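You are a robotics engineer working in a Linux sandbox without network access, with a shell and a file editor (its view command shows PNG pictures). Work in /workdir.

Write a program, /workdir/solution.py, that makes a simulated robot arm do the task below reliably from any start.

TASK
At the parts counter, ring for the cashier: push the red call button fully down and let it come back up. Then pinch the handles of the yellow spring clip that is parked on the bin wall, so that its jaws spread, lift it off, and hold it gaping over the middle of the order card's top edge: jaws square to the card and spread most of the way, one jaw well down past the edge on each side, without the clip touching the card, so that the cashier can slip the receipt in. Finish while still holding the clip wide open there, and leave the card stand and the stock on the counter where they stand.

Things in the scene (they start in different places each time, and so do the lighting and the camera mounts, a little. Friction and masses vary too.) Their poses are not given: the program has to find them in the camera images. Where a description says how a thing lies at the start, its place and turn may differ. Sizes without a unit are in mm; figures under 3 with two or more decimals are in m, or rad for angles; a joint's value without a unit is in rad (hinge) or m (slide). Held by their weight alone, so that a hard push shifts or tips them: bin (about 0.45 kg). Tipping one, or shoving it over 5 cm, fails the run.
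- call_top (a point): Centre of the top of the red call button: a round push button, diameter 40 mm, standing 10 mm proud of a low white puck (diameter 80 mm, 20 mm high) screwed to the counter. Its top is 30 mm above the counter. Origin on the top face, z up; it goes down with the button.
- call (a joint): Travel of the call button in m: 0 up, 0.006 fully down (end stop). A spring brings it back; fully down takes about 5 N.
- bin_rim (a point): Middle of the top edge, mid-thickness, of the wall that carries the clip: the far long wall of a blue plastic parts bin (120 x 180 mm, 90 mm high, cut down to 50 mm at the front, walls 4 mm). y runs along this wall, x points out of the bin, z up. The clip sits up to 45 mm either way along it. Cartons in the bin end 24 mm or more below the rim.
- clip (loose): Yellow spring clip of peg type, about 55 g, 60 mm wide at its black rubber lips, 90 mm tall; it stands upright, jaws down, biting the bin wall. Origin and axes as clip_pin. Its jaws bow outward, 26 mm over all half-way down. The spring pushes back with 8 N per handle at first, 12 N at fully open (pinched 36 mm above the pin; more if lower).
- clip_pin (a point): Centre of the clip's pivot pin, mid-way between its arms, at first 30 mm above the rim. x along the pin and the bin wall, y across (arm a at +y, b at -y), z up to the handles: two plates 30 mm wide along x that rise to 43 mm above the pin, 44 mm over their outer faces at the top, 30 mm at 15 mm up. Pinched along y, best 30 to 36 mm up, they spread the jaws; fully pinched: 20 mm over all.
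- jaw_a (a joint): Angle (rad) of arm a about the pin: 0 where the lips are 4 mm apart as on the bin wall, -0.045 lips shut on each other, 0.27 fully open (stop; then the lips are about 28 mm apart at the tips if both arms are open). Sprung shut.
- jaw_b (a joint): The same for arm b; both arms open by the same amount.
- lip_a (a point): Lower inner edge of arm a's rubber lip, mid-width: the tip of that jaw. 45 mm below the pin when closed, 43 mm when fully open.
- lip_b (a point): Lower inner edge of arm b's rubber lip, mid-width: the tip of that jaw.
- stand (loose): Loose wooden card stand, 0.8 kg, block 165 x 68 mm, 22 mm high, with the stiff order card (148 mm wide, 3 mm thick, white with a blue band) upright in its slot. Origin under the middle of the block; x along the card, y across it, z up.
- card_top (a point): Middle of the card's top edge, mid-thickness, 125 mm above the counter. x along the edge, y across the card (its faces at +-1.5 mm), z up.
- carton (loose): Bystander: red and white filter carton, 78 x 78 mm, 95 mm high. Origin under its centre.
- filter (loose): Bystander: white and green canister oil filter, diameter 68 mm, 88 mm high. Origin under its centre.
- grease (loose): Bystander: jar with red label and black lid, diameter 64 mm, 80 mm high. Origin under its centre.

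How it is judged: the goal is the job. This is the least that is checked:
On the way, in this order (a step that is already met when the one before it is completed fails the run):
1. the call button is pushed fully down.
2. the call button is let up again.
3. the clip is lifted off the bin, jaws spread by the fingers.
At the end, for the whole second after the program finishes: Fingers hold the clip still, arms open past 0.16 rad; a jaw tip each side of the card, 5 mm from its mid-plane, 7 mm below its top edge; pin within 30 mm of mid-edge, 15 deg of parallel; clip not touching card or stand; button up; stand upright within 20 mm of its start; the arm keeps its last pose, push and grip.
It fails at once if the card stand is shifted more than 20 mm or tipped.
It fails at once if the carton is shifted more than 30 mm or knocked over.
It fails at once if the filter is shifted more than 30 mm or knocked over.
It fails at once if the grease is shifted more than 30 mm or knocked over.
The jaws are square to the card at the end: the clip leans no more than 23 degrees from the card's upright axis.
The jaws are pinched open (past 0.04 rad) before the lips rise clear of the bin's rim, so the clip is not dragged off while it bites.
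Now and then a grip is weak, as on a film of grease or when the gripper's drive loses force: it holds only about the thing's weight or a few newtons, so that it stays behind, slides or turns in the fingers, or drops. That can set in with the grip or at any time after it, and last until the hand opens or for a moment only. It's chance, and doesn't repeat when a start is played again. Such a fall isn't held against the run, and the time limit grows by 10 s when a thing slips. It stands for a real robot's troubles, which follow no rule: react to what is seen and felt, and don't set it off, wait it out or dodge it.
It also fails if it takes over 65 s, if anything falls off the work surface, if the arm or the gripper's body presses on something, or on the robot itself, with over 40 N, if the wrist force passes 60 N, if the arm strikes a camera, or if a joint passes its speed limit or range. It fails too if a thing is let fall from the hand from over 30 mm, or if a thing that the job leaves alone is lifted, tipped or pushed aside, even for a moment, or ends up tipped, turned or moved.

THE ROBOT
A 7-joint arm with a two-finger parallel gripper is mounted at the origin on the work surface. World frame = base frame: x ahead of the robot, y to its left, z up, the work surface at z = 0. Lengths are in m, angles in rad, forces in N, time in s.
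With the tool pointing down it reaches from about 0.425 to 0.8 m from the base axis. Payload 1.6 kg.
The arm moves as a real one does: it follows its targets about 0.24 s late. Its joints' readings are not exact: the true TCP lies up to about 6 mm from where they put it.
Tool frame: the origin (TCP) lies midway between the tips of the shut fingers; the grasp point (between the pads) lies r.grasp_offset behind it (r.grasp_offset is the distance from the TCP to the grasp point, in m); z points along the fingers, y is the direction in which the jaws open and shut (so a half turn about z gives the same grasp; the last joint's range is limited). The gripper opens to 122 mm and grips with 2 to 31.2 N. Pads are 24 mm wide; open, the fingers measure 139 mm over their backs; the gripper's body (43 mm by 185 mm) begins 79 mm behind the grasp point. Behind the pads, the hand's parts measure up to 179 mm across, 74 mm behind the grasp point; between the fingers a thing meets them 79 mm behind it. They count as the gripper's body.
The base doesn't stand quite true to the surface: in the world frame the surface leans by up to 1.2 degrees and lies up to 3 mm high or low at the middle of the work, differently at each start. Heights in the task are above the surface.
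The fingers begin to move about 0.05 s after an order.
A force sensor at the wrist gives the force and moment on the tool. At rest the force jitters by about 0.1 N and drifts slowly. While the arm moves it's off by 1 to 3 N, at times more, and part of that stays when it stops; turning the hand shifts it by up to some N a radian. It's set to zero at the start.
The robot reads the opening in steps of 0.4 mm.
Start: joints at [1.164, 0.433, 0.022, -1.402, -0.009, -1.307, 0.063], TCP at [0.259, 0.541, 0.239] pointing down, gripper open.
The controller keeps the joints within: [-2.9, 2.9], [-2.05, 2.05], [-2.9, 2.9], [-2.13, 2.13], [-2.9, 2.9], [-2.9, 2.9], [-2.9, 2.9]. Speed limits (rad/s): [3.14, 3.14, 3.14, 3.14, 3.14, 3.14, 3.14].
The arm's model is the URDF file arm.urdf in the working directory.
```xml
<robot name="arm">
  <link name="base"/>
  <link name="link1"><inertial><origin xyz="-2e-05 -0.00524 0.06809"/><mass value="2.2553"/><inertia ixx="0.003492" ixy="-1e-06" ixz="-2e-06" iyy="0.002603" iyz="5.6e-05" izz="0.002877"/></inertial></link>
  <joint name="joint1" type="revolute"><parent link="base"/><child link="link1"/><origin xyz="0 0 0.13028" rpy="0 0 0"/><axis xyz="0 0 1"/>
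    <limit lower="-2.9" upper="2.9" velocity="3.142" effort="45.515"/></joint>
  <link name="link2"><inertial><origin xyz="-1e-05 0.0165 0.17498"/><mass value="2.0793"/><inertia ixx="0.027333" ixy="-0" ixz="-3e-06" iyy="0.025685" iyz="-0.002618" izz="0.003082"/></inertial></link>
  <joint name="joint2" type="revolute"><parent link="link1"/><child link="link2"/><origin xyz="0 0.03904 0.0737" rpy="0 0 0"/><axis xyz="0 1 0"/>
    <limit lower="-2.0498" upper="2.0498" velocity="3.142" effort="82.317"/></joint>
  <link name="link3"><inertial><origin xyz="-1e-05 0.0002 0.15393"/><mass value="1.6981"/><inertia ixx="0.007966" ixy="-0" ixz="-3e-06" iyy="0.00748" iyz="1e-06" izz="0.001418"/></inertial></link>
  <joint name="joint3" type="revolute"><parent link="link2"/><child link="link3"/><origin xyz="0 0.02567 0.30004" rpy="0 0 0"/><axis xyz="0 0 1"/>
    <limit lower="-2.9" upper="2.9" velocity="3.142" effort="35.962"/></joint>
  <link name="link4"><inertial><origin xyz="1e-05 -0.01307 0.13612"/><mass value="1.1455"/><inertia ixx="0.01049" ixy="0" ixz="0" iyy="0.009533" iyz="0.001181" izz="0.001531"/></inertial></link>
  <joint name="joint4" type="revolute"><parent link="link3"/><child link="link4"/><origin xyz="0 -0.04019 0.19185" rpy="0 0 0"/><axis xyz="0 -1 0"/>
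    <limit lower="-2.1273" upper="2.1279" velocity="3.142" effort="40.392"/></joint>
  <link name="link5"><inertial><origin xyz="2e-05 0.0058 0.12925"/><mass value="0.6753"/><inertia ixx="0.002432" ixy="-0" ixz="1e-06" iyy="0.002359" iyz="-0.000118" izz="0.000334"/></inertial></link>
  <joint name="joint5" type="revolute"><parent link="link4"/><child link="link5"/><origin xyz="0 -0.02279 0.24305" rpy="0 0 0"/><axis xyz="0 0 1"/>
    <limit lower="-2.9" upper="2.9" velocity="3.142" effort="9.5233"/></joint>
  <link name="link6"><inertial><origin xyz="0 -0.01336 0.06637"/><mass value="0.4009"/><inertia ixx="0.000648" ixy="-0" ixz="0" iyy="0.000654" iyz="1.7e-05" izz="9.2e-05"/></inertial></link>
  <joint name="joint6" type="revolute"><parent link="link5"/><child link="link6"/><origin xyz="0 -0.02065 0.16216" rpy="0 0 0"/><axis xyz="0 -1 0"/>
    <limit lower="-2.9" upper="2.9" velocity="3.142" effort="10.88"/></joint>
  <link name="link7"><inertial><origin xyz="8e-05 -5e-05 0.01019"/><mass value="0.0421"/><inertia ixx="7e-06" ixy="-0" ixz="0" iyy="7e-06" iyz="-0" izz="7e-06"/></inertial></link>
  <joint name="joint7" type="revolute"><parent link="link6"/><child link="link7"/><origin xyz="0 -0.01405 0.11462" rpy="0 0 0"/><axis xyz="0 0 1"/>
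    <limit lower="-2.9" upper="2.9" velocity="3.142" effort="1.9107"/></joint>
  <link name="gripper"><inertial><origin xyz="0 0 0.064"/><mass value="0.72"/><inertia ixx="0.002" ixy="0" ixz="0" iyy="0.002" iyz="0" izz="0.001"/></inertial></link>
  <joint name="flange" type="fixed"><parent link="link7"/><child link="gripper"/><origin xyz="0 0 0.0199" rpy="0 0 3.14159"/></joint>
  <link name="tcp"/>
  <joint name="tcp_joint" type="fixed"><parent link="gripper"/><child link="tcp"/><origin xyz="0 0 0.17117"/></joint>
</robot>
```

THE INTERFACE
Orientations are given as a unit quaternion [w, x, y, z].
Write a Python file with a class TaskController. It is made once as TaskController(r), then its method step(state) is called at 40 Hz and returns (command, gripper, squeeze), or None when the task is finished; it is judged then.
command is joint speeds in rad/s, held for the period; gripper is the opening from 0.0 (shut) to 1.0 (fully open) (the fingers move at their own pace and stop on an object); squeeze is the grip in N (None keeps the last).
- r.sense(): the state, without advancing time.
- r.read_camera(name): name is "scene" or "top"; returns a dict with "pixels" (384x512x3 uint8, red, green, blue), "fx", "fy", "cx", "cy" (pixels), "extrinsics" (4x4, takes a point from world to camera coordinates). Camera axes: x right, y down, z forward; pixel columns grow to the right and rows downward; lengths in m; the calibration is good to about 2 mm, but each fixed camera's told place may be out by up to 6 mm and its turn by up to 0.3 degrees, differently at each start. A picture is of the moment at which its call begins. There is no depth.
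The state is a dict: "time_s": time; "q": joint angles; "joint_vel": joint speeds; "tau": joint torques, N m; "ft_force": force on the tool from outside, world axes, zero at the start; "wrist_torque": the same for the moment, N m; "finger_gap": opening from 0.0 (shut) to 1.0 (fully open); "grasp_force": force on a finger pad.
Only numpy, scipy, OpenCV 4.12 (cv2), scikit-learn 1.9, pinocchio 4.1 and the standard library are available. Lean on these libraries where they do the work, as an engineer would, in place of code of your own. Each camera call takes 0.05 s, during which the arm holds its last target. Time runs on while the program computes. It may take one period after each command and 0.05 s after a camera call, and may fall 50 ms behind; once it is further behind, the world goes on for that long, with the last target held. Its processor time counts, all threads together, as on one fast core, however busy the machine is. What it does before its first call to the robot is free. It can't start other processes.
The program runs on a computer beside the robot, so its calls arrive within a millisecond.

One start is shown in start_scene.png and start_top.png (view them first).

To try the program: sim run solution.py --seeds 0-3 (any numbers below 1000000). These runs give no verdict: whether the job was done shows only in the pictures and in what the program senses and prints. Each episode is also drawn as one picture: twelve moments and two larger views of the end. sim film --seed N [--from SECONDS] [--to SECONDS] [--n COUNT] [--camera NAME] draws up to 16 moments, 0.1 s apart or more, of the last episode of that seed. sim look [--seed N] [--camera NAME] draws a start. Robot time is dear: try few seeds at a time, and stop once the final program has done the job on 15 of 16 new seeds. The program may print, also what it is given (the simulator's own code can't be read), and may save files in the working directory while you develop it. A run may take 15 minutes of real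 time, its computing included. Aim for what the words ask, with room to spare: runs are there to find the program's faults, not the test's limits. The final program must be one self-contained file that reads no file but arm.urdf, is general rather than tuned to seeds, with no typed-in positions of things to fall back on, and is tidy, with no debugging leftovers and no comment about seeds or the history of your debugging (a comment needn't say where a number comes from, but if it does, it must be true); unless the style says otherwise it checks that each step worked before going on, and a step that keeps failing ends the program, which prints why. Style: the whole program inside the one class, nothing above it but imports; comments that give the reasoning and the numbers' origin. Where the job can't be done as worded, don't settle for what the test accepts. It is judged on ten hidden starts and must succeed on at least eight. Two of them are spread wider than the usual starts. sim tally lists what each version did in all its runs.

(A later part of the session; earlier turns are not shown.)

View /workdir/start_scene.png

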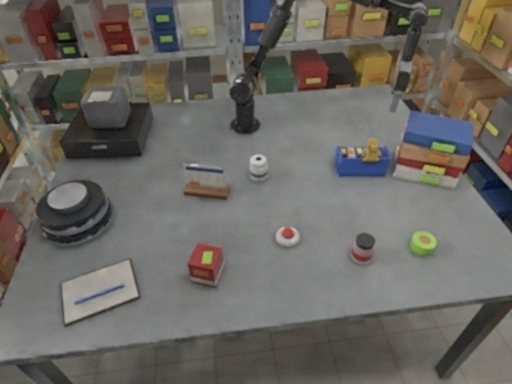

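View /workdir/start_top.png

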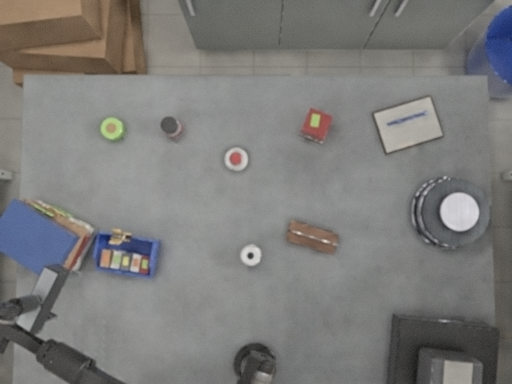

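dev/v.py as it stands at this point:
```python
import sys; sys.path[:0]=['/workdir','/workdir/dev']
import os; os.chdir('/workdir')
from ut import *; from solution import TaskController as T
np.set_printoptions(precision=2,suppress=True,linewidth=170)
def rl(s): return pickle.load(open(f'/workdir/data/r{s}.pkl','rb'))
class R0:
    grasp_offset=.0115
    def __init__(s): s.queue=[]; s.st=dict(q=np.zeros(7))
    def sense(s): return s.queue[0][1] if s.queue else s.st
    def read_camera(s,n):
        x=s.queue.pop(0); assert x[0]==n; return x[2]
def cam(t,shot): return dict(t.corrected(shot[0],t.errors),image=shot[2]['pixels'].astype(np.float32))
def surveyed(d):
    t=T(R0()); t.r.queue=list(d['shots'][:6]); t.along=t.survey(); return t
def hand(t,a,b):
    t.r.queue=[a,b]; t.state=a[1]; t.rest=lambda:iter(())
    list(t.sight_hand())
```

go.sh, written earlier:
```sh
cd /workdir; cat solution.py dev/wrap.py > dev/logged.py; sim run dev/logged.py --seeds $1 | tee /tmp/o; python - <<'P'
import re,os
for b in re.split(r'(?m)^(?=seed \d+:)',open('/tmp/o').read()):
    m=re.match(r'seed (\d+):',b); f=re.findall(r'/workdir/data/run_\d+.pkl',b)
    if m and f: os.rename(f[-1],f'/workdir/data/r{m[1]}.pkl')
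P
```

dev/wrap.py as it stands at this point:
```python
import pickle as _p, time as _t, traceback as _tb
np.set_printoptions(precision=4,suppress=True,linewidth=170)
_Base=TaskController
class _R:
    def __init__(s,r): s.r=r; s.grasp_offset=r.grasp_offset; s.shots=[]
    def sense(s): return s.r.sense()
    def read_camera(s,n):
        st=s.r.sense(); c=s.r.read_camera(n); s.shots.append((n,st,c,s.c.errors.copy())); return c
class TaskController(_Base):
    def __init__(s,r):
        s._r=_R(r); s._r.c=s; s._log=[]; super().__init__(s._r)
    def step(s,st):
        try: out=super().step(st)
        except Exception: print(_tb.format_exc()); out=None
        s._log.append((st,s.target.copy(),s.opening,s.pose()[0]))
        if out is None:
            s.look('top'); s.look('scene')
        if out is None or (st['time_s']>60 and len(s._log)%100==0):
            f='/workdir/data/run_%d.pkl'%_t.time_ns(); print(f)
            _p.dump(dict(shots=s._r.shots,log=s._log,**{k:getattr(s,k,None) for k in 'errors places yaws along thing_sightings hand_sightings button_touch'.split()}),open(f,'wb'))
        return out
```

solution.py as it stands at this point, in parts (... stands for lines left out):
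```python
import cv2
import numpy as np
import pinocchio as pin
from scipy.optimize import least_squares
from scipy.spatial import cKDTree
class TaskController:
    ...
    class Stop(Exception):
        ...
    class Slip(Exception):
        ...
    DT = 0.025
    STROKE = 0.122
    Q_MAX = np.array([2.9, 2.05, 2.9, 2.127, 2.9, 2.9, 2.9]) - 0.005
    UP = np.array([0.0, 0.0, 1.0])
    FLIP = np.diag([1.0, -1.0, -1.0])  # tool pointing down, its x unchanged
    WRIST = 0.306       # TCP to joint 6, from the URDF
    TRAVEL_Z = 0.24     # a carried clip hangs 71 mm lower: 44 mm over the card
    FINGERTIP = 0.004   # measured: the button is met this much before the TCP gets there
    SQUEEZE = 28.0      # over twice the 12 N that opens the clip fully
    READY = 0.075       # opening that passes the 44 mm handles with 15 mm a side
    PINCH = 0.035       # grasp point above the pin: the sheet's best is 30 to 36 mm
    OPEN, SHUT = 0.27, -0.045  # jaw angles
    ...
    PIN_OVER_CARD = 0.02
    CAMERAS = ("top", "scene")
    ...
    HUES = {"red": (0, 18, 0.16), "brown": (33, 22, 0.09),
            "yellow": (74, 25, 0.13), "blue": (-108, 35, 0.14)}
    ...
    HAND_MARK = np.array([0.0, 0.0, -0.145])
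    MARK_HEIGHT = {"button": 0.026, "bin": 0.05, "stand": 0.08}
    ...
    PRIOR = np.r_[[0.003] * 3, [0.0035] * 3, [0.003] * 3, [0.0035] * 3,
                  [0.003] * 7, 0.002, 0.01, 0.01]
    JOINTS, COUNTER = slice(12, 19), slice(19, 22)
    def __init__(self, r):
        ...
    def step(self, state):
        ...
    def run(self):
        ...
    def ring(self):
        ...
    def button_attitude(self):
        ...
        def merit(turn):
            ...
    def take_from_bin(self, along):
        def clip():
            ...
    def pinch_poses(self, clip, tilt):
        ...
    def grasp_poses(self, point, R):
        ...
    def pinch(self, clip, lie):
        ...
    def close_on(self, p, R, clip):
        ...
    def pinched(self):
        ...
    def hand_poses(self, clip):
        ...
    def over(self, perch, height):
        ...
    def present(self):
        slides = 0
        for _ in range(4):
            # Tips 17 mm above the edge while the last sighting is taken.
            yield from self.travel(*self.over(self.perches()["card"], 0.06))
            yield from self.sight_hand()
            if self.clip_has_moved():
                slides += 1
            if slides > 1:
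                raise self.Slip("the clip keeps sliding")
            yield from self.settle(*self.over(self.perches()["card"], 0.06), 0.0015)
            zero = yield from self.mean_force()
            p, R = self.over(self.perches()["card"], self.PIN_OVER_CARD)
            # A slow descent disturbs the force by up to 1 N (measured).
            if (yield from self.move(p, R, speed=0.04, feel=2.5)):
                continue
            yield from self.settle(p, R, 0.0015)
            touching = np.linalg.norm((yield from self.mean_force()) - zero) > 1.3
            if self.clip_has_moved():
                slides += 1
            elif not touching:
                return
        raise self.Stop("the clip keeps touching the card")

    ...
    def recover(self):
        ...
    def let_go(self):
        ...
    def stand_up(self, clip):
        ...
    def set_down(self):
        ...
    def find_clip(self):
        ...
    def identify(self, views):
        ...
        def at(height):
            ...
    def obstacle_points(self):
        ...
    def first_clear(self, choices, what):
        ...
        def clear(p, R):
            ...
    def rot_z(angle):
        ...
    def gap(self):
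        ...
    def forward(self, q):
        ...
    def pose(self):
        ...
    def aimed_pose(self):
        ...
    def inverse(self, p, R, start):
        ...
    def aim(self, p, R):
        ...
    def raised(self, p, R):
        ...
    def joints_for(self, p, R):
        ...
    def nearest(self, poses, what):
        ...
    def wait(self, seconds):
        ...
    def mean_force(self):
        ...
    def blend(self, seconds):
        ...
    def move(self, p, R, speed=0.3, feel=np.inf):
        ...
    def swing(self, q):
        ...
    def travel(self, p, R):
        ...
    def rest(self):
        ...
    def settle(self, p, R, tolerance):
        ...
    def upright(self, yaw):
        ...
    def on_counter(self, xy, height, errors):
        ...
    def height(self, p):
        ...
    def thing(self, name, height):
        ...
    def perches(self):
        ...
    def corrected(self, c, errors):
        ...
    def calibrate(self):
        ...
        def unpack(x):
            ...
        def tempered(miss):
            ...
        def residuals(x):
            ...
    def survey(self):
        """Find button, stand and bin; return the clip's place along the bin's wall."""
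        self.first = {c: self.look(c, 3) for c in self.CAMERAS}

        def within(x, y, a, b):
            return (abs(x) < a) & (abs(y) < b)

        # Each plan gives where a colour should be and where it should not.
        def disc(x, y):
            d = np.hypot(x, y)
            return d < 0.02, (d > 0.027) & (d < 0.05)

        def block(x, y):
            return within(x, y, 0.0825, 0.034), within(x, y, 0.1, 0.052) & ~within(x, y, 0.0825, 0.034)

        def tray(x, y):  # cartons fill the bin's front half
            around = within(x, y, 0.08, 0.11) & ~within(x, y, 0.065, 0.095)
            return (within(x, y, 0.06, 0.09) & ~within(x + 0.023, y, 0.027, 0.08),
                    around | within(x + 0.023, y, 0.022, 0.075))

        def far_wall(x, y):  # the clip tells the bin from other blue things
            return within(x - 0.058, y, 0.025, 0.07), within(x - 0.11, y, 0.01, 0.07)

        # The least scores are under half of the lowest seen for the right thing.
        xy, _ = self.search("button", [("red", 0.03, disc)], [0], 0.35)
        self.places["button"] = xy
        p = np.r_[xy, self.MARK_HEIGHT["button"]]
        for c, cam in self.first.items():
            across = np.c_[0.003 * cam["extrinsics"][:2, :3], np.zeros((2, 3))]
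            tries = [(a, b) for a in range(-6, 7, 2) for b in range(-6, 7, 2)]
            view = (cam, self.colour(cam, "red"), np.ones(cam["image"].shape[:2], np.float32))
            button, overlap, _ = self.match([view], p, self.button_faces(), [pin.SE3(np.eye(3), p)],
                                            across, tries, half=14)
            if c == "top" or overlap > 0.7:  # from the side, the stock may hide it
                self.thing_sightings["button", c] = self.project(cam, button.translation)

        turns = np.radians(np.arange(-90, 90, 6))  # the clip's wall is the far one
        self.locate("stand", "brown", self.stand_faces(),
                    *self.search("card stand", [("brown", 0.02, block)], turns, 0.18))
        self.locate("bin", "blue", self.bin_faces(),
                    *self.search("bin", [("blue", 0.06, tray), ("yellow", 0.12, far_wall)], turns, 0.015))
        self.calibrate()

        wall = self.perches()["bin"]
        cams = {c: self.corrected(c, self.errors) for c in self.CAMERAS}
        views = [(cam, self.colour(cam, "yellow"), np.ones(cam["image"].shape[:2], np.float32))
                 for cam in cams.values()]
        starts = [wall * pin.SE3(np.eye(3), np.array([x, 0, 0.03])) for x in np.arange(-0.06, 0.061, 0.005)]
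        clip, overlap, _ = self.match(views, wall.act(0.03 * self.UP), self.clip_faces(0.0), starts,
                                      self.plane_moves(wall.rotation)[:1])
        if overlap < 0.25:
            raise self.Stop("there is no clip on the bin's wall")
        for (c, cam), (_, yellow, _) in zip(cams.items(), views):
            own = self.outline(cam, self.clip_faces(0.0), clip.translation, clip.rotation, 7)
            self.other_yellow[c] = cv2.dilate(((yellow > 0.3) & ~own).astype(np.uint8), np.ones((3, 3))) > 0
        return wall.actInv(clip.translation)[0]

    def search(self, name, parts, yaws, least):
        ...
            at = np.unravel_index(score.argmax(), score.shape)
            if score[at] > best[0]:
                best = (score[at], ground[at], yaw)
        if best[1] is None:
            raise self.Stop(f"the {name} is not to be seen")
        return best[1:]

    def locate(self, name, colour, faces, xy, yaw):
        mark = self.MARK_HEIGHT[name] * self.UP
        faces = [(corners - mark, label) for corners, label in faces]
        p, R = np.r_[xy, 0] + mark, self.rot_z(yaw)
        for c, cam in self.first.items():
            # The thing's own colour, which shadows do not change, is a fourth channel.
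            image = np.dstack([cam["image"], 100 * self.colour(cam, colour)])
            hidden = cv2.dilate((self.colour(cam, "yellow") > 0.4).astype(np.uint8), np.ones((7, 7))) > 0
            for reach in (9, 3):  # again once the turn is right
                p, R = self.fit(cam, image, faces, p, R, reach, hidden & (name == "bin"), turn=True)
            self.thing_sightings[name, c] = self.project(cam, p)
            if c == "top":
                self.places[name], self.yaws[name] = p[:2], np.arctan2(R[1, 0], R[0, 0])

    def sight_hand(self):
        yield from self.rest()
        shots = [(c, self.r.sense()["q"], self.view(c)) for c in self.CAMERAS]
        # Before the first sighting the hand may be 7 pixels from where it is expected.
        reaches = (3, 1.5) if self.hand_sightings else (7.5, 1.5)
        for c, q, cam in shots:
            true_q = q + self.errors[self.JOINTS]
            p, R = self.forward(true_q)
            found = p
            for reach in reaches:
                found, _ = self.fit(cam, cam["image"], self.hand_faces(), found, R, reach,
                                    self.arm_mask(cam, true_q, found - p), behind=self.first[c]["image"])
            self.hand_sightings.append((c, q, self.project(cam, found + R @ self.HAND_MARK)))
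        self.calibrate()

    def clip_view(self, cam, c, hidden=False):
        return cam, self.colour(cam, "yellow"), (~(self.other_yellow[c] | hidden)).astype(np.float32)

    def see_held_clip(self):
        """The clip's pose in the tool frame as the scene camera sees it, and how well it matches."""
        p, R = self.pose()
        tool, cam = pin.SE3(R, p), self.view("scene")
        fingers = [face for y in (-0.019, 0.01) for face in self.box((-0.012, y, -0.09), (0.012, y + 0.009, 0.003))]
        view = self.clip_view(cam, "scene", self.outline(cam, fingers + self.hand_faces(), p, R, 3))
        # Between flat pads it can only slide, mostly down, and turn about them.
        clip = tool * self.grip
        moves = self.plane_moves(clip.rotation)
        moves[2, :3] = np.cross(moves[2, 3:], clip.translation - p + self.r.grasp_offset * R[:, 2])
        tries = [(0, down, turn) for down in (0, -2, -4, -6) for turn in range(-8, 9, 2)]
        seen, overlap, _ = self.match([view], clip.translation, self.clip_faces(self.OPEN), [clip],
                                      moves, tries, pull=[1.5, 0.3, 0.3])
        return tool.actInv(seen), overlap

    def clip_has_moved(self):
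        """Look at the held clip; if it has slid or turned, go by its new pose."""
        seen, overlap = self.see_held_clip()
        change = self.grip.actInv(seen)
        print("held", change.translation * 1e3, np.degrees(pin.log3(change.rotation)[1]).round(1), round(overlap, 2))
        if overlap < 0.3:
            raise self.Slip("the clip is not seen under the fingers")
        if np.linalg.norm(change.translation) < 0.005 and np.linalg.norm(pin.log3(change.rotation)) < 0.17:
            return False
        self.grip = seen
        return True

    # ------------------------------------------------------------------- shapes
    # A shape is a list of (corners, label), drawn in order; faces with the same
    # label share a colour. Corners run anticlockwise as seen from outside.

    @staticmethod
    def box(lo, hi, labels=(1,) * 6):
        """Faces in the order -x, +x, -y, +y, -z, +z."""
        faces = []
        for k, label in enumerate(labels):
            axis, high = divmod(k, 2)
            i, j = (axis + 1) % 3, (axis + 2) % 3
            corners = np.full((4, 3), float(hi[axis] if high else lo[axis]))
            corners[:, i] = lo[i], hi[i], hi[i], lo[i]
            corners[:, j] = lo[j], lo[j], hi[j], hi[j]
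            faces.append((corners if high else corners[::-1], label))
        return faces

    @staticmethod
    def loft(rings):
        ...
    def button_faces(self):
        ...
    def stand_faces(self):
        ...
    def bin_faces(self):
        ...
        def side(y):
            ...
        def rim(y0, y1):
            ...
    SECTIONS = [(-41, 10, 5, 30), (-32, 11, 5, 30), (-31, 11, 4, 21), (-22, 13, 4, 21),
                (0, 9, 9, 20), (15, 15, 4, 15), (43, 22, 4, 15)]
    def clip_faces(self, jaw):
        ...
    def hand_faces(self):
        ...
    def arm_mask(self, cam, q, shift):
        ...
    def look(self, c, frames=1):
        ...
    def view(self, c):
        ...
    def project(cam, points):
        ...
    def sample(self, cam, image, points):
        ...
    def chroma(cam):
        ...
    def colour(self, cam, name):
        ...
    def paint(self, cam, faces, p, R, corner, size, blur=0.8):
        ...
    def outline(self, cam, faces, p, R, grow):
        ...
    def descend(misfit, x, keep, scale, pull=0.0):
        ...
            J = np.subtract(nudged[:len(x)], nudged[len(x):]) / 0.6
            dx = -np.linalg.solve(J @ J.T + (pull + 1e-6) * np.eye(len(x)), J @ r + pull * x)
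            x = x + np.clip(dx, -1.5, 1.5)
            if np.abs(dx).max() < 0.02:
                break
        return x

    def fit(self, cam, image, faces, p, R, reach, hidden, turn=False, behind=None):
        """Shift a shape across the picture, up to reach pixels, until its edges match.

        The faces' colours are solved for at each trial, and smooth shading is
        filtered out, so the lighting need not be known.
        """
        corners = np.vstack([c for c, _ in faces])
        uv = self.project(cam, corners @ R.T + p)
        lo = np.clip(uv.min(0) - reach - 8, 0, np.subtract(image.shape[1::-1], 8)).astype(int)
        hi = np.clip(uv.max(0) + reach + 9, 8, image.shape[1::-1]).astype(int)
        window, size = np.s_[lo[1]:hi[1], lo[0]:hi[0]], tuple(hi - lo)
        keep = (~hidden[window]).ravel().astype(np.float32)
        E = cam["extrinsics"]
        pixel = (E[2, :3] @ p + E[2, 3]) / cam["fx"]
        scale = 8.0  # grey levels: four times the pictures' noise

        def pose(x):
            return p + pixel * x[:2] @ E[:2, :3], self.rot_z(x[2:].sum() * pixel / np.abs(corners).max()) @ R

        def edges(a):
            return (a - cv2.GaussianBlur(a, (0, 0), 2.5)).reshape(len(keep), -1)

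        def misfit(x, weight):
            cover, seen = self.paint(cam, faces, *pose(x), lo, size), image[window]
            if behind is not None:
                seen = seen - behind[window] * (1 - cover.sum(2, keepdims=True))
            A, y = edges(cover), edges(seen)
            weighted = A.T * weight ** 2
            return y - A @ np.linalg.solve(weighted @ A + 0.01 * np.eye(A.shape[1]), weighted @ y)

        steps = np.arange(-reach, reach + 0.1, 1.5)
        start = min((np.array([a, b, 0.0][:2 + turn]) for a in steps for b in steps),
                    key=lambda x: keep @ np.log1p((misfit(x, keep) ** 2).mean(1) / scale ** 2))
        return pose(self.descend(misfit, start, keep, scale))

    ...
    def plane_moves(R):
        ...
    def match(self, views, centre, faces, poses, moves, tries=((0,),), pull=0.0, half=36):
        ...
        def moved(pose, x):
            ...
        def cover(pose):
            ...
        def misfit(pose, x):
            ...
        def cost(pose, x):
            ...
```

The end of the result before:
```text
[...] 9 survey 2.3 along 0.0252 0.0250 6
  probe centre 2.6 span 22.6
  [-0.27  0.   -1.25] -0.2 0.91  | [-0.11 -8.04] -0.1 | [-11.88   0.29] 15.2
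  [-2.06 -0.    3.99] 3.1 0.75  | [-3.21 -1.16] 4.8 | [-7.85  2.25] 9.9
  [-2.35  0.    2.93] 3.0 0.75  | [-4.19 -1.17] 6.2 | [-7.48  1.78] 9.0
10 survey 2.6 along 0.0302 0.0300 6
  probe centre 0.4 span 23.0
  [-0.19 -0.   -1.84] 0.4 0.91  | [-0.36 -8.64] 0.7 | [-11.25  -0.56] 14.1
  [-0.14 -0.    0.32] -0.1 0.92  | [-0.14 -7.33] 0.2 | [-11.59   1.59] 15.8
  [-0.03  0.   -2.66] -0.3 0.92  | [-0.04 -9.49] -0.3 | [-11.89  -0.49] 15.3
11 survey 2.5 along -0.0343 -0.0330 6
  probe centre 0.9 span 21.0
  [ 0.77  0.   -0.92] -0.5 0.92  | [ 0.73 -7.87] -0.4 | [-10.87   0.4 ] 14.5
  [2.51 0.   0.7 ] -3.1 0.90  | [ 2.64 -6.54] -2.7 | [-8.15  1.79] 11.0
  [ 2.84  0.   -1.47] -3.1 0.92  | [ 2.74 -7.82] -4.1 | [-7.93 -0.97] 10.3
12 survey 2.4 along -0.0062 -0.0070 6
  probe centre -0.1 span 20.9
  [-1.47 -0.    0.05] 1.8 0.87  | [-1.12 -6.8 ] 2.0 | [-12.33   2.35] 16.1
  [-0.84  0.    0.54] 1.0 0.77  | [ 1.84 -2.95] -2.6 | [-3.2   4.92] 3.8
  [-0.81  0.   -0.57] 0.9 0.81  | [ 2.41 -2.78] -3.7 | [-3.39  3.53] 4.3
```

```bash
cd /workdir; python - <<'E'
s=open('solution.py').read()
def rep(a,b):
    global s
    assert a in s,a
    s=s.replace(a,b)
a=s.index('    def see_held_clip');b=s.index('    # ------------------------------------------------------------------- shapes')
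s=s[:a]+'''    def clip_has_moved(self):
        """Look at the held clip from the side; if it has slid or turned, go by its new pose."""
        p, R = self.pose()
        tool, cam = pin.SE3(R, p), self.view("scene")
        fingers = [face for y in (-0.019, 0.01) for face in self.box((-0.012, y, -0.09), (0.012, y + 0.009, 0.003))]
        view = self.clip_view(cam, "scene", self.outline(cam, fingers + self.hand_faces(), p, R, 3))
        # Between flat pads it can only slide, mostly down, and turn about them.
        clip = tool * self.grip
        moves = self.plane_moves(np.c_[np.cross(R[:, 1], self.UP), R[:, 1], self.UP])
        moves[2, :3] = np.cross(moves[2, 3:], clip.translation - p + self.r.grasp_offset * R[:, 2])
        tries = [(0, down, turn) for down in (0, -2, -4, -6) for turn in range(-8, 9, 2)]
        seen, overlap, _ = self.match([view], clip.translation, self.clip_faces(self.OPEN), [clip],
                                      moves, tries, pull=[1.5, 0.3, 0.3])
        if overlap < 0.3:
            raise self.Slip("the clip is not seen under the fingers")
        sunk = (clip.translation - seen.translation)[2]
        turned = np.linalg.norm(pin.log3(seen.rotation @ clip.rotation.T))
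        print("held", round(sunk * 1e3, 1), round(np.degrees(turned), 1), round(overlap, 2))
        # A clip that has not moved reads up to 4.5 mm and 0.11 rad (measured).
        if sunk < 0.006 and turned < 0.18:
            return False
        self.grip = tool.actInv(seen)
        return True

'''+s[b:]
rep('''            touching = np.linalg.norm((yield from self.mean_force()) - zero) > 1.3
''','''            touching = np.linalg.norm((yield from self.mean_force()) - zero) > 1.3
            print("touch", np.linalg.norm((yield from self.mean_force()) - zero).round(2), self.perches()["card"].actInv(pin.SE3(*self.pose()[::-1]) * self.grip).translation * 1e3)
''')
open('solution.py','w').write(s)
E
bash dev/go.sh 20-27 | grep -v 'data/run'
```

```text
seed 20: ran (34.83 s, 3.71 s of it while the program computed)
  peaks (forces smoothed over 0.04 s; joint_speed as a share of its limit): {'wrist_N': 12.18, 'joint_speed': 0.37}
  printed:
    held 0.9 1.1 0.88
    held 0.3 1.1 0.83
    touch 0.33 [-0.0885 -0.2171 21.4782]
    held 2.9 0.0 0.9
    Done: the clip is held open over the card.
seed 21: ran (28.57 s, 3.25 s of it while the program computed)
  peaks (forces smoothed over 0.04 s; joint_speed as a share of its limit): {'wrist_N': 13.81, 'joint_speed': 0.36}
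  printed:
    held -0.9 0.4 0.9
    held -1.6 2.4 0.88
    touch 0.19 [-0.1164  0.2358 20.0355]
    held -0.7 1.6 0.87
    Done: the clip is held open over the card.
seed 22: ran (31.42 s, 4.02 s of it while the program computed)
  peaks (forces smoothed over 0.04 s; joint_speed as a share of its limit): {'wrist_N': 13.49, 'joint_speed': 0.39}
  printed:
    held -0.3 0.9 0.89
    held -2.1 4.4 0.9
    touch 0.28 [ 0.3026 -0.0289 20.0748]
    held -0.2 3.6 0.91
    Done: the clip is held open over the card.
seed 23: ran (30.2 s, 3.85 s of it while the program computed)
  peaks (forces smoothed over 0.04 s; joint_speed as a share of its limit): {'wrist_N': 13.44, 'joint_speed': 0.4}
  printed:
    held 0.8 0.4 0.92
    held -0.0 0.4 0.89
    touch 0.43 [-0.2246 -0.0425 20.0364]
    held 2.8 1.8 0.88
    Done: the clip is held open over the card.
seed 24: ran (33.12 s, 3.5 s of it while the program computed)
  peaks (forces smoothed over 0.04 s; joint_speed as a share of its limit): {'wrist_N': 12.86, 'joint_speed': 0.39}
  printed:
    held 0.2 1.5 0.9
    held 2.6 1.6 0.83
    touch 0.13 [ 0.1544 -0.9519 20.8707]
    held 3.4 1.6 0.89
    Done: the clip is held open over the card.
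seed 25: ran (29.97 s, 3.89 s of it while the program computed)
  peaks (forces smoothed over 0.04 s; joint_speed as a share of its limit): {'wrist_N': 14.45, 'joint_speed': 0.39}
  printed:
    held -5.5 5.4 0.76
    held -7.9 0.0 0.85
    touch 0.42 [-1.0709 -0.412  20.0126]
    held -7.0 1.0 0.84
    Done: the clip is held open over the card.
seed 26: ran (34.45 s, 3.32 s of it while the program computed)
  peaks (forces smoothed over 0.04 s; joint_speed as a share of its limit): {'wrist_N': 14.66, 'joint_speed': 0.45}
  printed:
    held -5.0 0.9 0.94
    held 2.0 1.9 0.89
    touch 0.17 [-0.2465 -0.8515 22.0225]
    held 3.3 1.6 0.9
    Done: the clip is held open over the card.
seed 27: ran (30.89 s, 3.39 s of it while the program computed)
  peaks (forces smoothed over 0.04 s; joint_speed as a share of its limit): {'wrist_N': 12.68, 'joint_speed': 0.39}
  printed:
    held -0.9 0.2 0.93
    held 1.8 3.6 0.91
    touch 0.23 [ 0.0214 -0.4205 20.0448]
    held 3.9 1.0 0.92
    Done: the clip is held open over the card.
seed 20 drawn, picture: /workdir/pics/film_34_20.png
seed 21 drawn, picture: /workdir/pics/film_34_21.png
seed 22 drawn, picture: /workdir/pics/film_34_22.png
seed 23 drawn, picture: /workdir/pics/film_34_23.png
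seed 24 drawn, picture: /workdir/pics/film_34_24.png
seed 25 drawn, picture: /workdir/pics/film_34_25.png
seed 26 drawn, picture: /workdir/pics/film_34_26.png
seed 27 drawn, picture: /workdir/pics/film_34_27.png
8 run
```

```bash
cd /workdir/dev; cat > t12.py <<'E'
from v import *
from multiprocessing import Pool
def f(s):
    d=rl(s);t=surveyed(d);S=d['shots']
    for k in 'errors places yaws'.split(): setattr(t,k,d[k])
    sh=S[-1];c=cam(t,sh);card=t.perches()['card'];uv=proj(c,card.translation+[0,0,.01])
    X=card*pin.SE3(np.eye(3),np.array([0,0,.02]))
    a=np.ascontiguousarray(crop(c['image'],uv,26,6)); cv2.putText(a,str(s),(5,20),0,.7,(255,255,255),2)
    L=d['log'];P=np.array([l[3] for l in L]);T_=np.array([l[0]['time_s'] for l in L])
    return a,overlay(t,c,t.clip_faces(.27),X.translation,X.rotation,26,6),crop(t.colour(c,'yellow')[...,None].repeat(3,2)*255,uv,26,6)
if __name__=='__main__':
    with Pool(4) as P: o=P.map(f,eval(sys.argv[1]))
    k=int(sys.argv[2])
    save('t.png',grid([x for a in o for x in a[:k]],6 if k>1 else 4))
E
OMP_NUM_THREADS=1 python t12.py "range(20,28)" 3
```

View /workdir/pics/t.png

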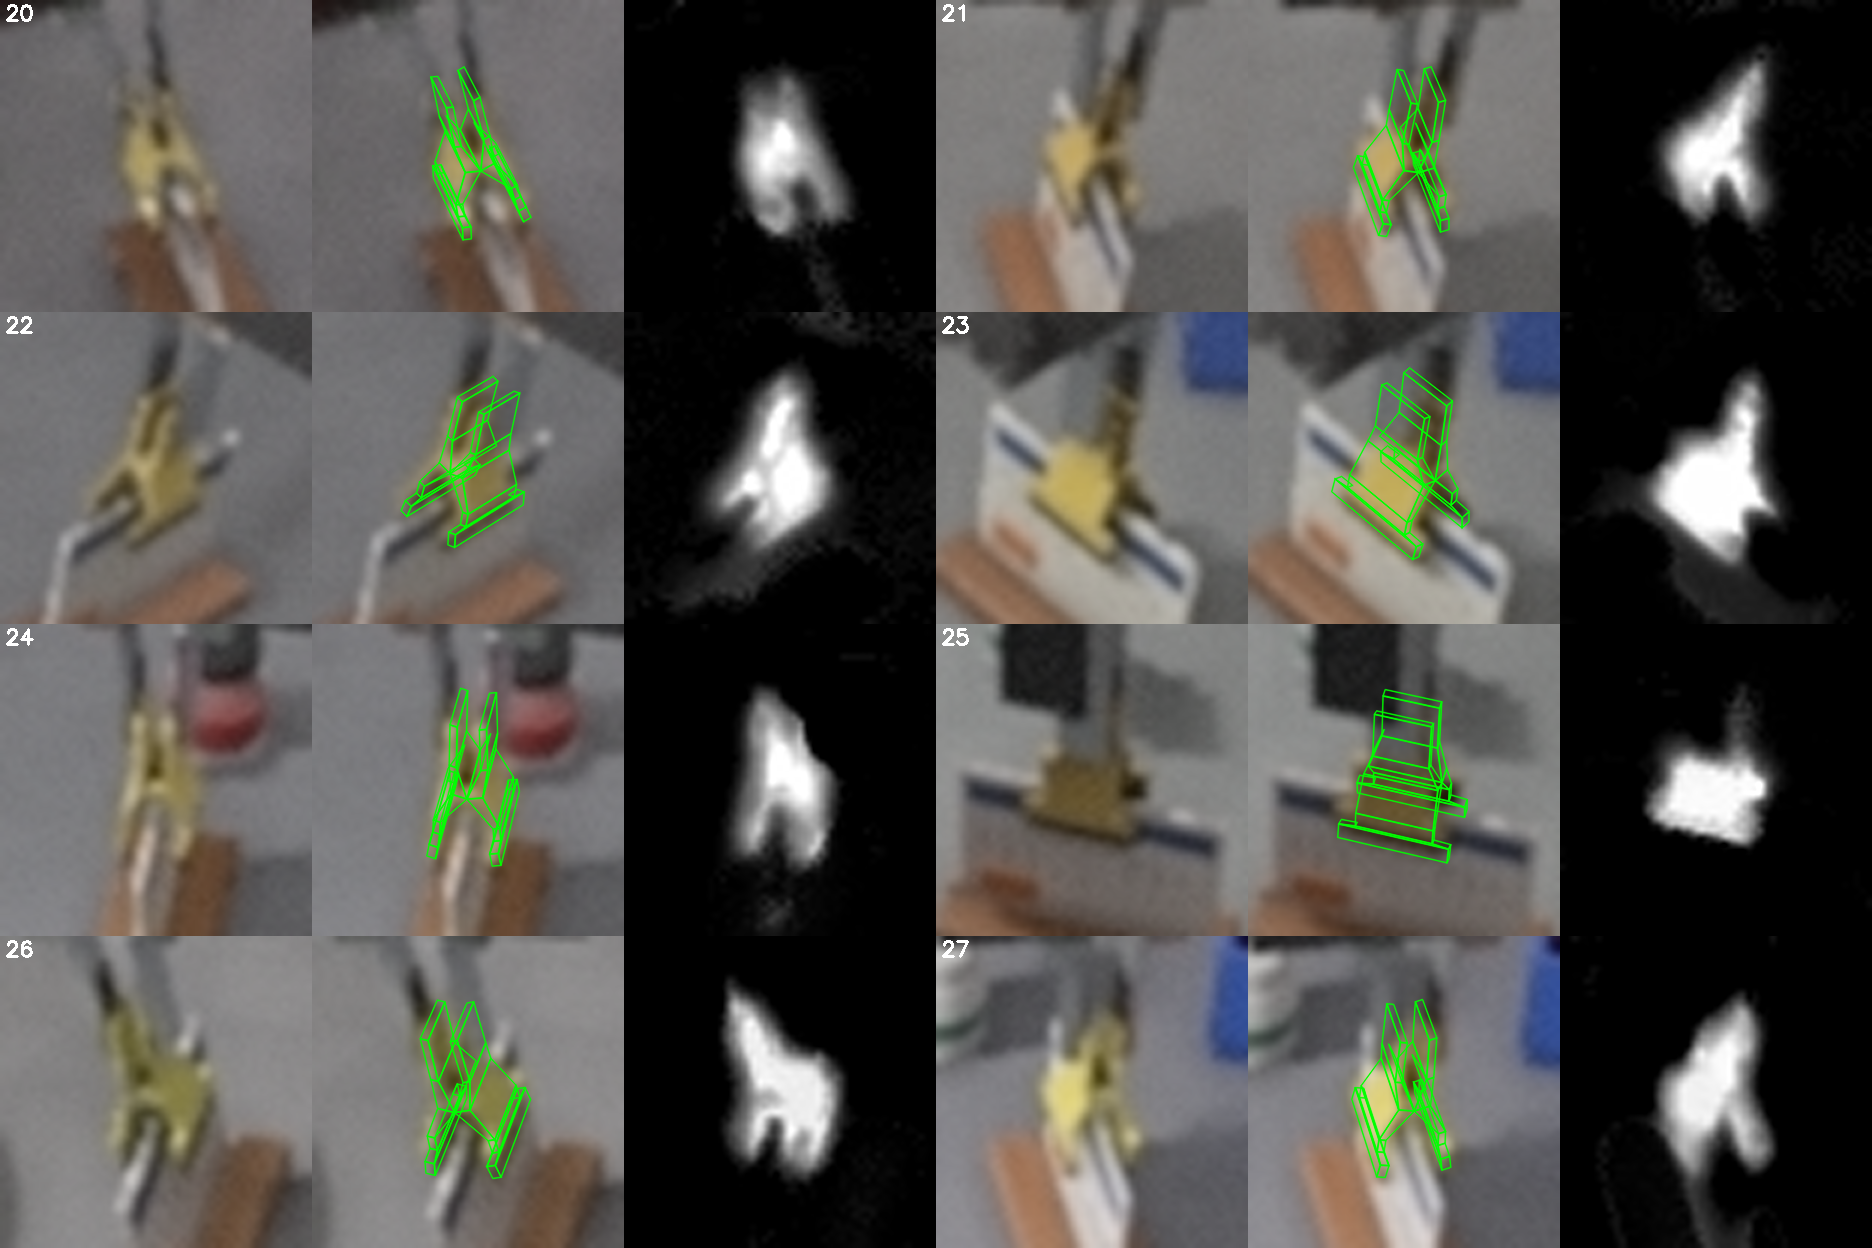

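```bash
cd /workdir/dev; cat > t13.py <<'E'
from v import *
s=int(sys.argv[1]);d=rl(s);t=surveyed(d);S=d['shots'];print([(x[0],round(x[1]['time_s'],1)) for x in S])
for k in 'errors places yaws hand_sightings button_touch'.split(): setattr(t,k,d[k])
print(t.errors/t.PRIOR,t.places)
ims=[]
for (n,c),uv in t.thing_sightings.items():
    C=t.corrected(c,t.errors);print(n,c,uv-proj(C,t.thing(n,t.MARK_HEIGHT[n])))
    F=getattr(t,n+'_faces')();ims.append(overlay(t,C,F,t.thing(n,t.MARK_HEIGHT[n] if n=='button' else 0),t.upright(t.yaws.get(n,0)),40,5))
print('touch',t.forward(t.button_touch+t.errors[12:19])[0][2]-t.thing('button',.028)[2])
for c,q,uv in t.hand_sightings:
    p,R=t.forward(q+t.errors[12:19]);C=t.corrected(c,t.errors);print(c,uv-proj(C,p+R@t.HAND_MARK))
    sh=[x for x in S if x[0]==c and np.allclose(x[1]['q'],q,atol=1e-3)][0]
    ims.append(overlay(t,cam(t,sh),t.hand_faces(),p,R,40,5))
save('t.png',grid(ims,4))
L=d['log'];i0=[i for i,l in enumerate(L) if l[0]['grasp_force']>20 and l[0]['finger_gap']>.1][0]
for l in L[i0-24:i0+10:3]: print(l[3]*1e3,l[0]['ft_force'],l[0]['finger_gap']*122,l[0]['grasp_force'])
E
OMP_NUM_THREADS=1 python t13.py 25
```

View /workdir/pics/t.png

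```text
[('top', 1.1), ('top', 1.2), ('top', 1.2), ('scene', 1.3), ('scene', 1.3), ('scene', 1.4), ('top', 7.7), ('scene', 7.7), ('top', 17.3), ('scene', 17.4), ('scene', 22.6), ('top', 25.6), ('scene', 25.6), ('scene', 25.8), ('scene', 28.5), ('top', 28.6), ('scene', 28.6)]
[-0.5   0.14 -0.4  -0.27  0.57  0.74 -0.15 -0.1  -0.37 -0.08  0.44 -0.26  0.72  0.22  0.49 -0.4   0.21 -0.09  0.   -0.16 -0.34 -0.69] {'button': array([0.57, 0.15]), 'stand': array([ 0.63, -0.01]), 'bin': array([ 0.41, -0.31])}
button top [ 0.07 -0.05]
button scene [ 0.07 -0.09]
stand top [0.15 0.06]
stand scene [0.15 0.07]
bin top [ 0.15 -0.09]
bin scene [ 2.34 -1.75]
touch -0.0002488023111970501
top [0.05 0.16]
scene [-0.22  0.2 ]
top [-0.41 -0.11]
scene [-0.55  0.06]
top [-0.06  0.06]
scene [ 0.23 -0.06]
[ 447.32 -360.21  146.17] [0.05 0.41 1.76] 62.90625 0.0
[ 447.27 -360.2   146.13] [0.03 0.65 1.64] 54.137499999999996 0.146546367997189
[ 446.85 -360.13  146.2 ] [-0.54  1.03  2.79] 48.8 0.46857716401234484
[ 446.76 -360.11  146.17] [-1.19  0.68  2.98] 43.84375 0.5910465882334393
[ 447.82 -360.58  145.9 ] [0.29 0.2  0.98] 39.268750000000004 7.676449704887602
[ 447.99 -360.64  145.82] [0.2  0.22 0.93] 34.69375 8.170055915109202
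[ 447.56 -360.57  145.73] [-0.54  0.24  1.08] 30.118750000000002 8.660513190552592
[ 447.32 -360.11  145.69] [-0.07  0.44  1.27] 25.54375 11.555356259997929
[ 446.96 -360.15  145.7 ] [-0.33  0.13  1.52] 20.968749999999996 25.329295104975245
[ 447.14 -360.07  145.7 ] [0.06 0.17 1.3 ] 20.968749999999996 25.401536773315456
[ 447.09 -360.1   145.69] [-0.11  0.21  1.15] 20.968749999999996 25.401592199086735
[ 447.05 -360.14  145.71] [0.01 0.08 1.46] 20.968749999999996 25.402596600360994
```

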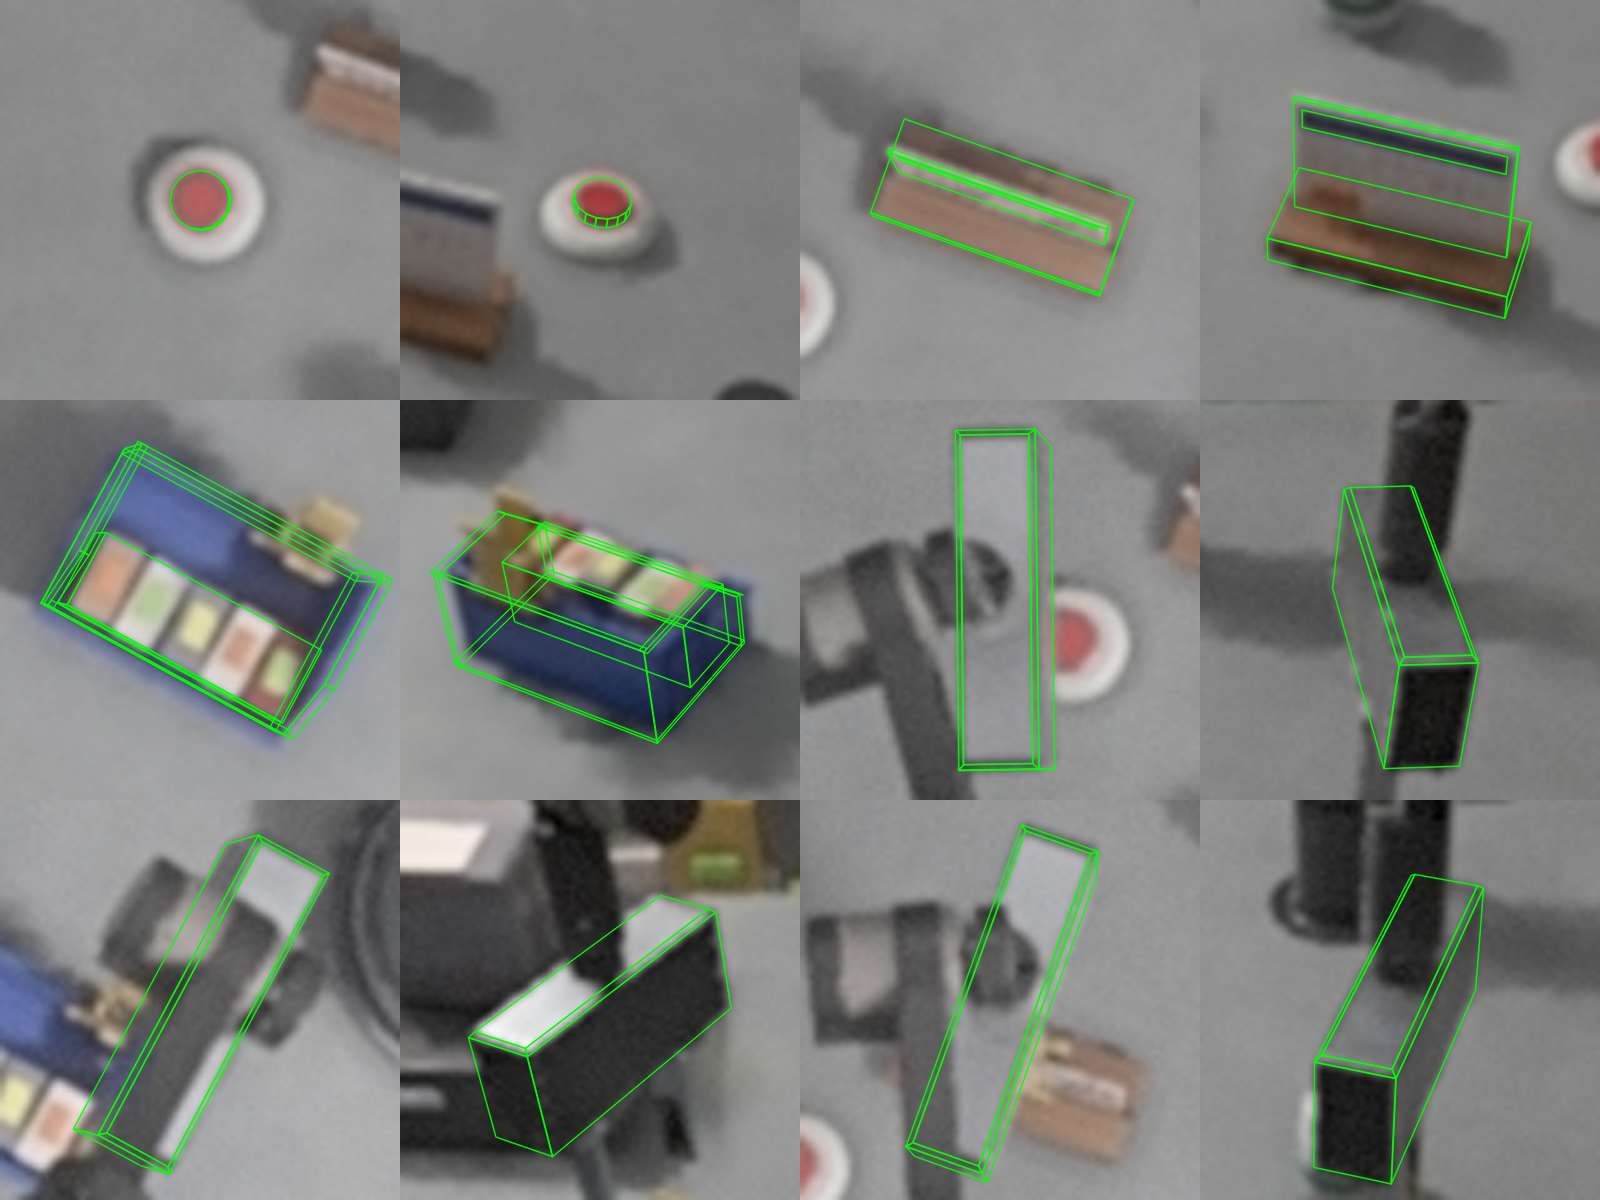

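```bash
cd /workdir; python - <<'E'
s=open('solution.py').read()
def rep(a,b):
    global s
    assert a in s,a
    s=s.replace(a,b)
rep('''            # The thing's own colour, which shadows do not change, is a fourth channel.
            image = np.dstack([cam["image"], 100 * self.colour(cam, colour)])
''','''            tint = (self.colour(cam, colour), np.array(shares, np.float32))
''')
rep('self.fit(cam, image, faces, p, R, reach, hidden & (name == "bin"), turn=True)','self.fit(cam, faces, p, R, reach, hidden & (name == "bin"), tint=tint, turn=True)')
rep('def locate(self, name, colour, faces, xy, yaw):','def locate(self, name, faces, colour, shares, xy, yaw):')
rep('self.locate("stand", "brown", self.stand_faces(),','self.locate("stand", self.stand_faces(), "brown", [1, 1, 1, 0, 0, 0, 0],')
rep('self.locate("bin", "blue", self.bin_faces(),','self.locate("bin", self.bin_faces(), "blue", [1, 1, 1, 0, 1, 1, 1],')
rep('self.fit(cam, cam["image"], self.hand_faces()','self.fit(cam, self.hand_faces()')
rep('def fit(self, cam, image, faces, p, R, reach, hidden, turn=False, behind=None):','TW = 40\n\n    def fit(self, cam, faces, p, R, reach, hidden, behind=None, tint=None, turn=False):')
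rep('        corners = np.vstack([c for c, _ in faces])\n','        image, corners = cam["image"], np.vstack([c for c, _ in faces])\n')
rep('''            return y - A @ np.linalg.solve(weighted @ A + 0.01 * np.eye(A.shape[1]), weighted @ y)
''','''            miss = y - A @ np.linalg.solve(weighted @ A + 0.01 * np.eye(A.shape[1]), weighted @ y)
            if tint is None:
                return miss
            colour, shares = tint
            return np.c_[miss, self.TW * (colour[window] - 0.9 * cover @ shares).ravel()]
''')
open('solution.py','w').write(s)
E
cd dev; cat > t14.py <<'E'
from v import *
from multiprocessing import Pool
seeds=list(range(13))+list(range(20,28))
def bf(self,k=-.02,lip=.003,fr=0.,c0=-.054,c1=0.,ch=.06,cw=.08):
        def side(y):
            return np.c_[[0.06, 0.06, k, -0.06, -0.06], np.full(5, y), [0, 0.09, 0.09, 0.05, 0]]
        def rim(y0, y1):
            return [(np.array([side(y0)[i], side(y1)[i], side(y1)[i + 1], side(y0)[i + 1]]), 5) for i in (1, 2)]
        floor = self.box((-0.06, -0.09, 0), (0.06, 0.09, 0.003))[5]
        front = self.box((-0.06-fr, -0.09, 0), (-0.056, 0.09, 0.05), (6, 2, 6, 6, 6, 5))
        back = self.box((0.056, -0.09, 0), (0.06, 0.09, 0.09), (2, 6, 6, 6, 6, 5))
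        return ([floor, front[1], back[0], (side(0.086), 3), (side(-0.086)[::-1], 3)]
                + self.box((c0, -cw, 0), (c1, cw, ch), (1, 1, 1, 1, 1, 4))
                + [front[0], back[1], (side(-0.09), 7), (side(0.09)[::-1], 7), front[5], back[5]]
                + rim(0.086, 0.09+lip) + rim(-0.09-lip, -0.086))
def f(a):
    s,tw,kw=a;d=rl(s);T.TW=tw;T.bin_faces=lambda self:bf(self,**kw)
    t=T(R0());t.r.queue=list(d['shots'][:6]);C=[]
    od=t.descend
    def desc(m,x,keep,scale,pull=0.):
        x=od(m,x,keep,scale,pull);C.append(keep@np.log1p((m(x,keep)**2).mean(1)/scale**2));return x
    t.descend=desc;t.survey()
    t.hand_sightings=d['hand_sightings'];t.button_touch=d['button_touch'];t.errors=d['errors'];t.calibrate()
    r=[uv-proj(t.corrected(c,t.errors),t.thing(n,t.MARK_HEIGHT[n])) for (n,c),uv in t.thing_sightings.items() if c=='scene' and n!='button']
    L=d['log'];l=[l for l in L if l[0]['grasp_force']>5 and l[0]['finger_gap']>.1][0]
    p,R=t.forward(l[0]['q']+t.errors[12:19]);w=t.perches()['bin'].actInv(p)*1e3
    pc=np.nan
    if 8<=s<=12:
        T0=d['shots'][15][1]['time_s'];card=t.perches()['card']
        P=np.array([card.actInv((lambda p,R:p+R[:,2]*.06)(*t.forward(l[0]['q']+t.errors[12:19]))) for l in L if T0<l[0]['time_s']<T0+12]);pc=(P[:,1].max()+P[:,1].min())*500
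    return np.r_[np.ravel(r),w[1:],C[7],C[9],pc]
if __name__=='__main__':
    with Pool(4) as P:
        for tw,kw in eval(sys.argv[1]):
            o=np.array(P.map(f,[(s,tw,kw) for s in seeds]));print(tw,kw,'mean',o.mean(0)[:8],'sd',o.std(0)[:6],'max',abs(o[:,:4]).max(0),o[8:13,8],o[-3,4:6],flush=True)
E
OMP_NUM_THREADS=1 python t14.py "[(20,{}),(40,{}),(80,{}),(40,dict(fr=.003)),(40,dict(k=-.005)),(40,dict(k=-.035)),(40,dict(lip=0)),(40,dict(lip=.005)),(40,dict(c0=-.051)),(40,dict(c1=.003)),(40,dict(c1=-.003)),(40,dict(ch=.066)),(40,dict(ch=.054))]"
```

```text
20 {} mean [  -0.01    0.      0.29   -0.33    0.77   53.36 1828.14  900.5 ] sd [0.14 0.16 0.59 0.37 1.4  1.48] max [0.3  0.23 2.43 1.56] [-2.53  2.72  0.34  0.48 -0.24] [ 0.81 53.89]
40 {} mean [  -0.03   -0.03    0.18   -0.21   -0.41   53.86 2118.4  1045.42] sd [0.11 0.14 0.49 0.36 1.45 1.42] max [0.21 0.31 2.08 1.52] [-2.56  2.9   0.17  0.14 -0.11] [ 0.56 53.24]
80 {} mean [  -0.04   -0.08    0.08   -0.09   -1.1    54.13 2790.37 1443.48] sd [0.11 0.15 0.31 0.22 1.38 1.59] max [0.23 0.44 1.1  0.77] [-2.51  3.21 -0.03  0.15 -0.06] [-2.98 51.87]
40 {'fr': 0.003} mean [  -0.03   -0.03    0.16   -0.19   -0.44   53.82 2072.71 1053.99] sd [0.11 0.14 0.43 0.3  1.38 1.41] max [0.21 0.32 1.78 1.24] [-2.55  2.92  0.14  0.15 -0.08] [-0.57 52.95]
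40 {'k': -0.005} mean [  -0.03   -0.03    0.17   -0.24   -0.5    53.73 2116.72 1045.25] sd [0.12 0.14 0.5  0.37 1.53 1.43] max [0.24 0.29 2.05 1.57] [-2.44  2.89  0.25  0.16 -0.12] [ 0.39 53.16]
40 {'k': -0.035} mean [  -0.03   -0.03    0.19   -0.19   -0.17   53.87 2126.18 1083.28] sd [0.11 0.14 0.46 0.32 1.34 1.48] max [0.2  0.31 2.03 1.34] [-2.56  2.93  0.16  0.22 -0.11] [ 0.51 53.31]
40 {'lip': 0} mean [  -0.03   -0.03    0.19   -0.22   -0.32   53.75 2132.78 1052.38] sd [0.12 0.14 0.54 0.35 1.5  1.44] max [0.23 0.3  2.22 1.49] [-2.55  2.89  0.18  0.26 -0.11] [ 0.36 53.45]
40 {'lip': 0.005} mean [  -0.03   -0.03    0.17   -0.21   -0.36   53.82 2121.73 1052.54] sd [0.11 0.14 0.45 0.35 1.47 1.41] max [0.21 0.31 1.95 1.48] [-2.52  2.9   0.18  0.21 -0.12] [ 0.4  53.08]
40 {'c0': -0.051} mean [  -0.03   -0.05    0.13   -0.08   -1.82   54.23 2086.74 1042.82] sd [0.11 0.14 0.27 0.2  1.28 1.45] max [0.21 0.36 1.11 0.7 ] [-2.62  2.99 -0.01  0.15 -0.03] [-3.41 52.15]
40 {'c1': 0.003} mean [  -0.03   -0.04    0.13   -0.15   -1.05   53.9  2034.12 1033.04] sd [0.11 0.13 0.33 0.24 1.23 1.36] max [0.23 0.29 1.37 0.93] [-2.57  2.96  0.08  0.19 -0.06] [-2.33 52.43]
40 {'c1': -0.003} mean [  -0.03   -0.03    0.18   -0.23   -0.03   53.64 2221.08 1058.46] sd [0.12 0.14 0.54 0.38 2.76 1.4 ] max [0.25 0.33 2.26 1.65] [-2.53  2.74  0.23  0.08 -0.13] [ 1.15 53.42]
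40 {'ch': 0.066} mean [  -0.03   -0.03    0.16   -0.19   -0.52   53.87 2124.98 1084.91] sd [0.11 0.14 0.46 0.35 1.61 1.36] max [0.21 0.35 1.86 1.45] [-2.62  2.82  0.18  0.13 -0.11] [ 0.22 52.94]
40 {'ch': 0.054} mean [  -0.03   -0.03    0.19   -0.25   -0.22   53.6  2112.05 1032.43] sd [0.12 0.14 0.52 0.37 1.43 1.45] max [0.23 0.3  2.2  1.54] [-2.5   2.9   0.19  0.27 -0.12] [ 0.81 53.4 ]
```

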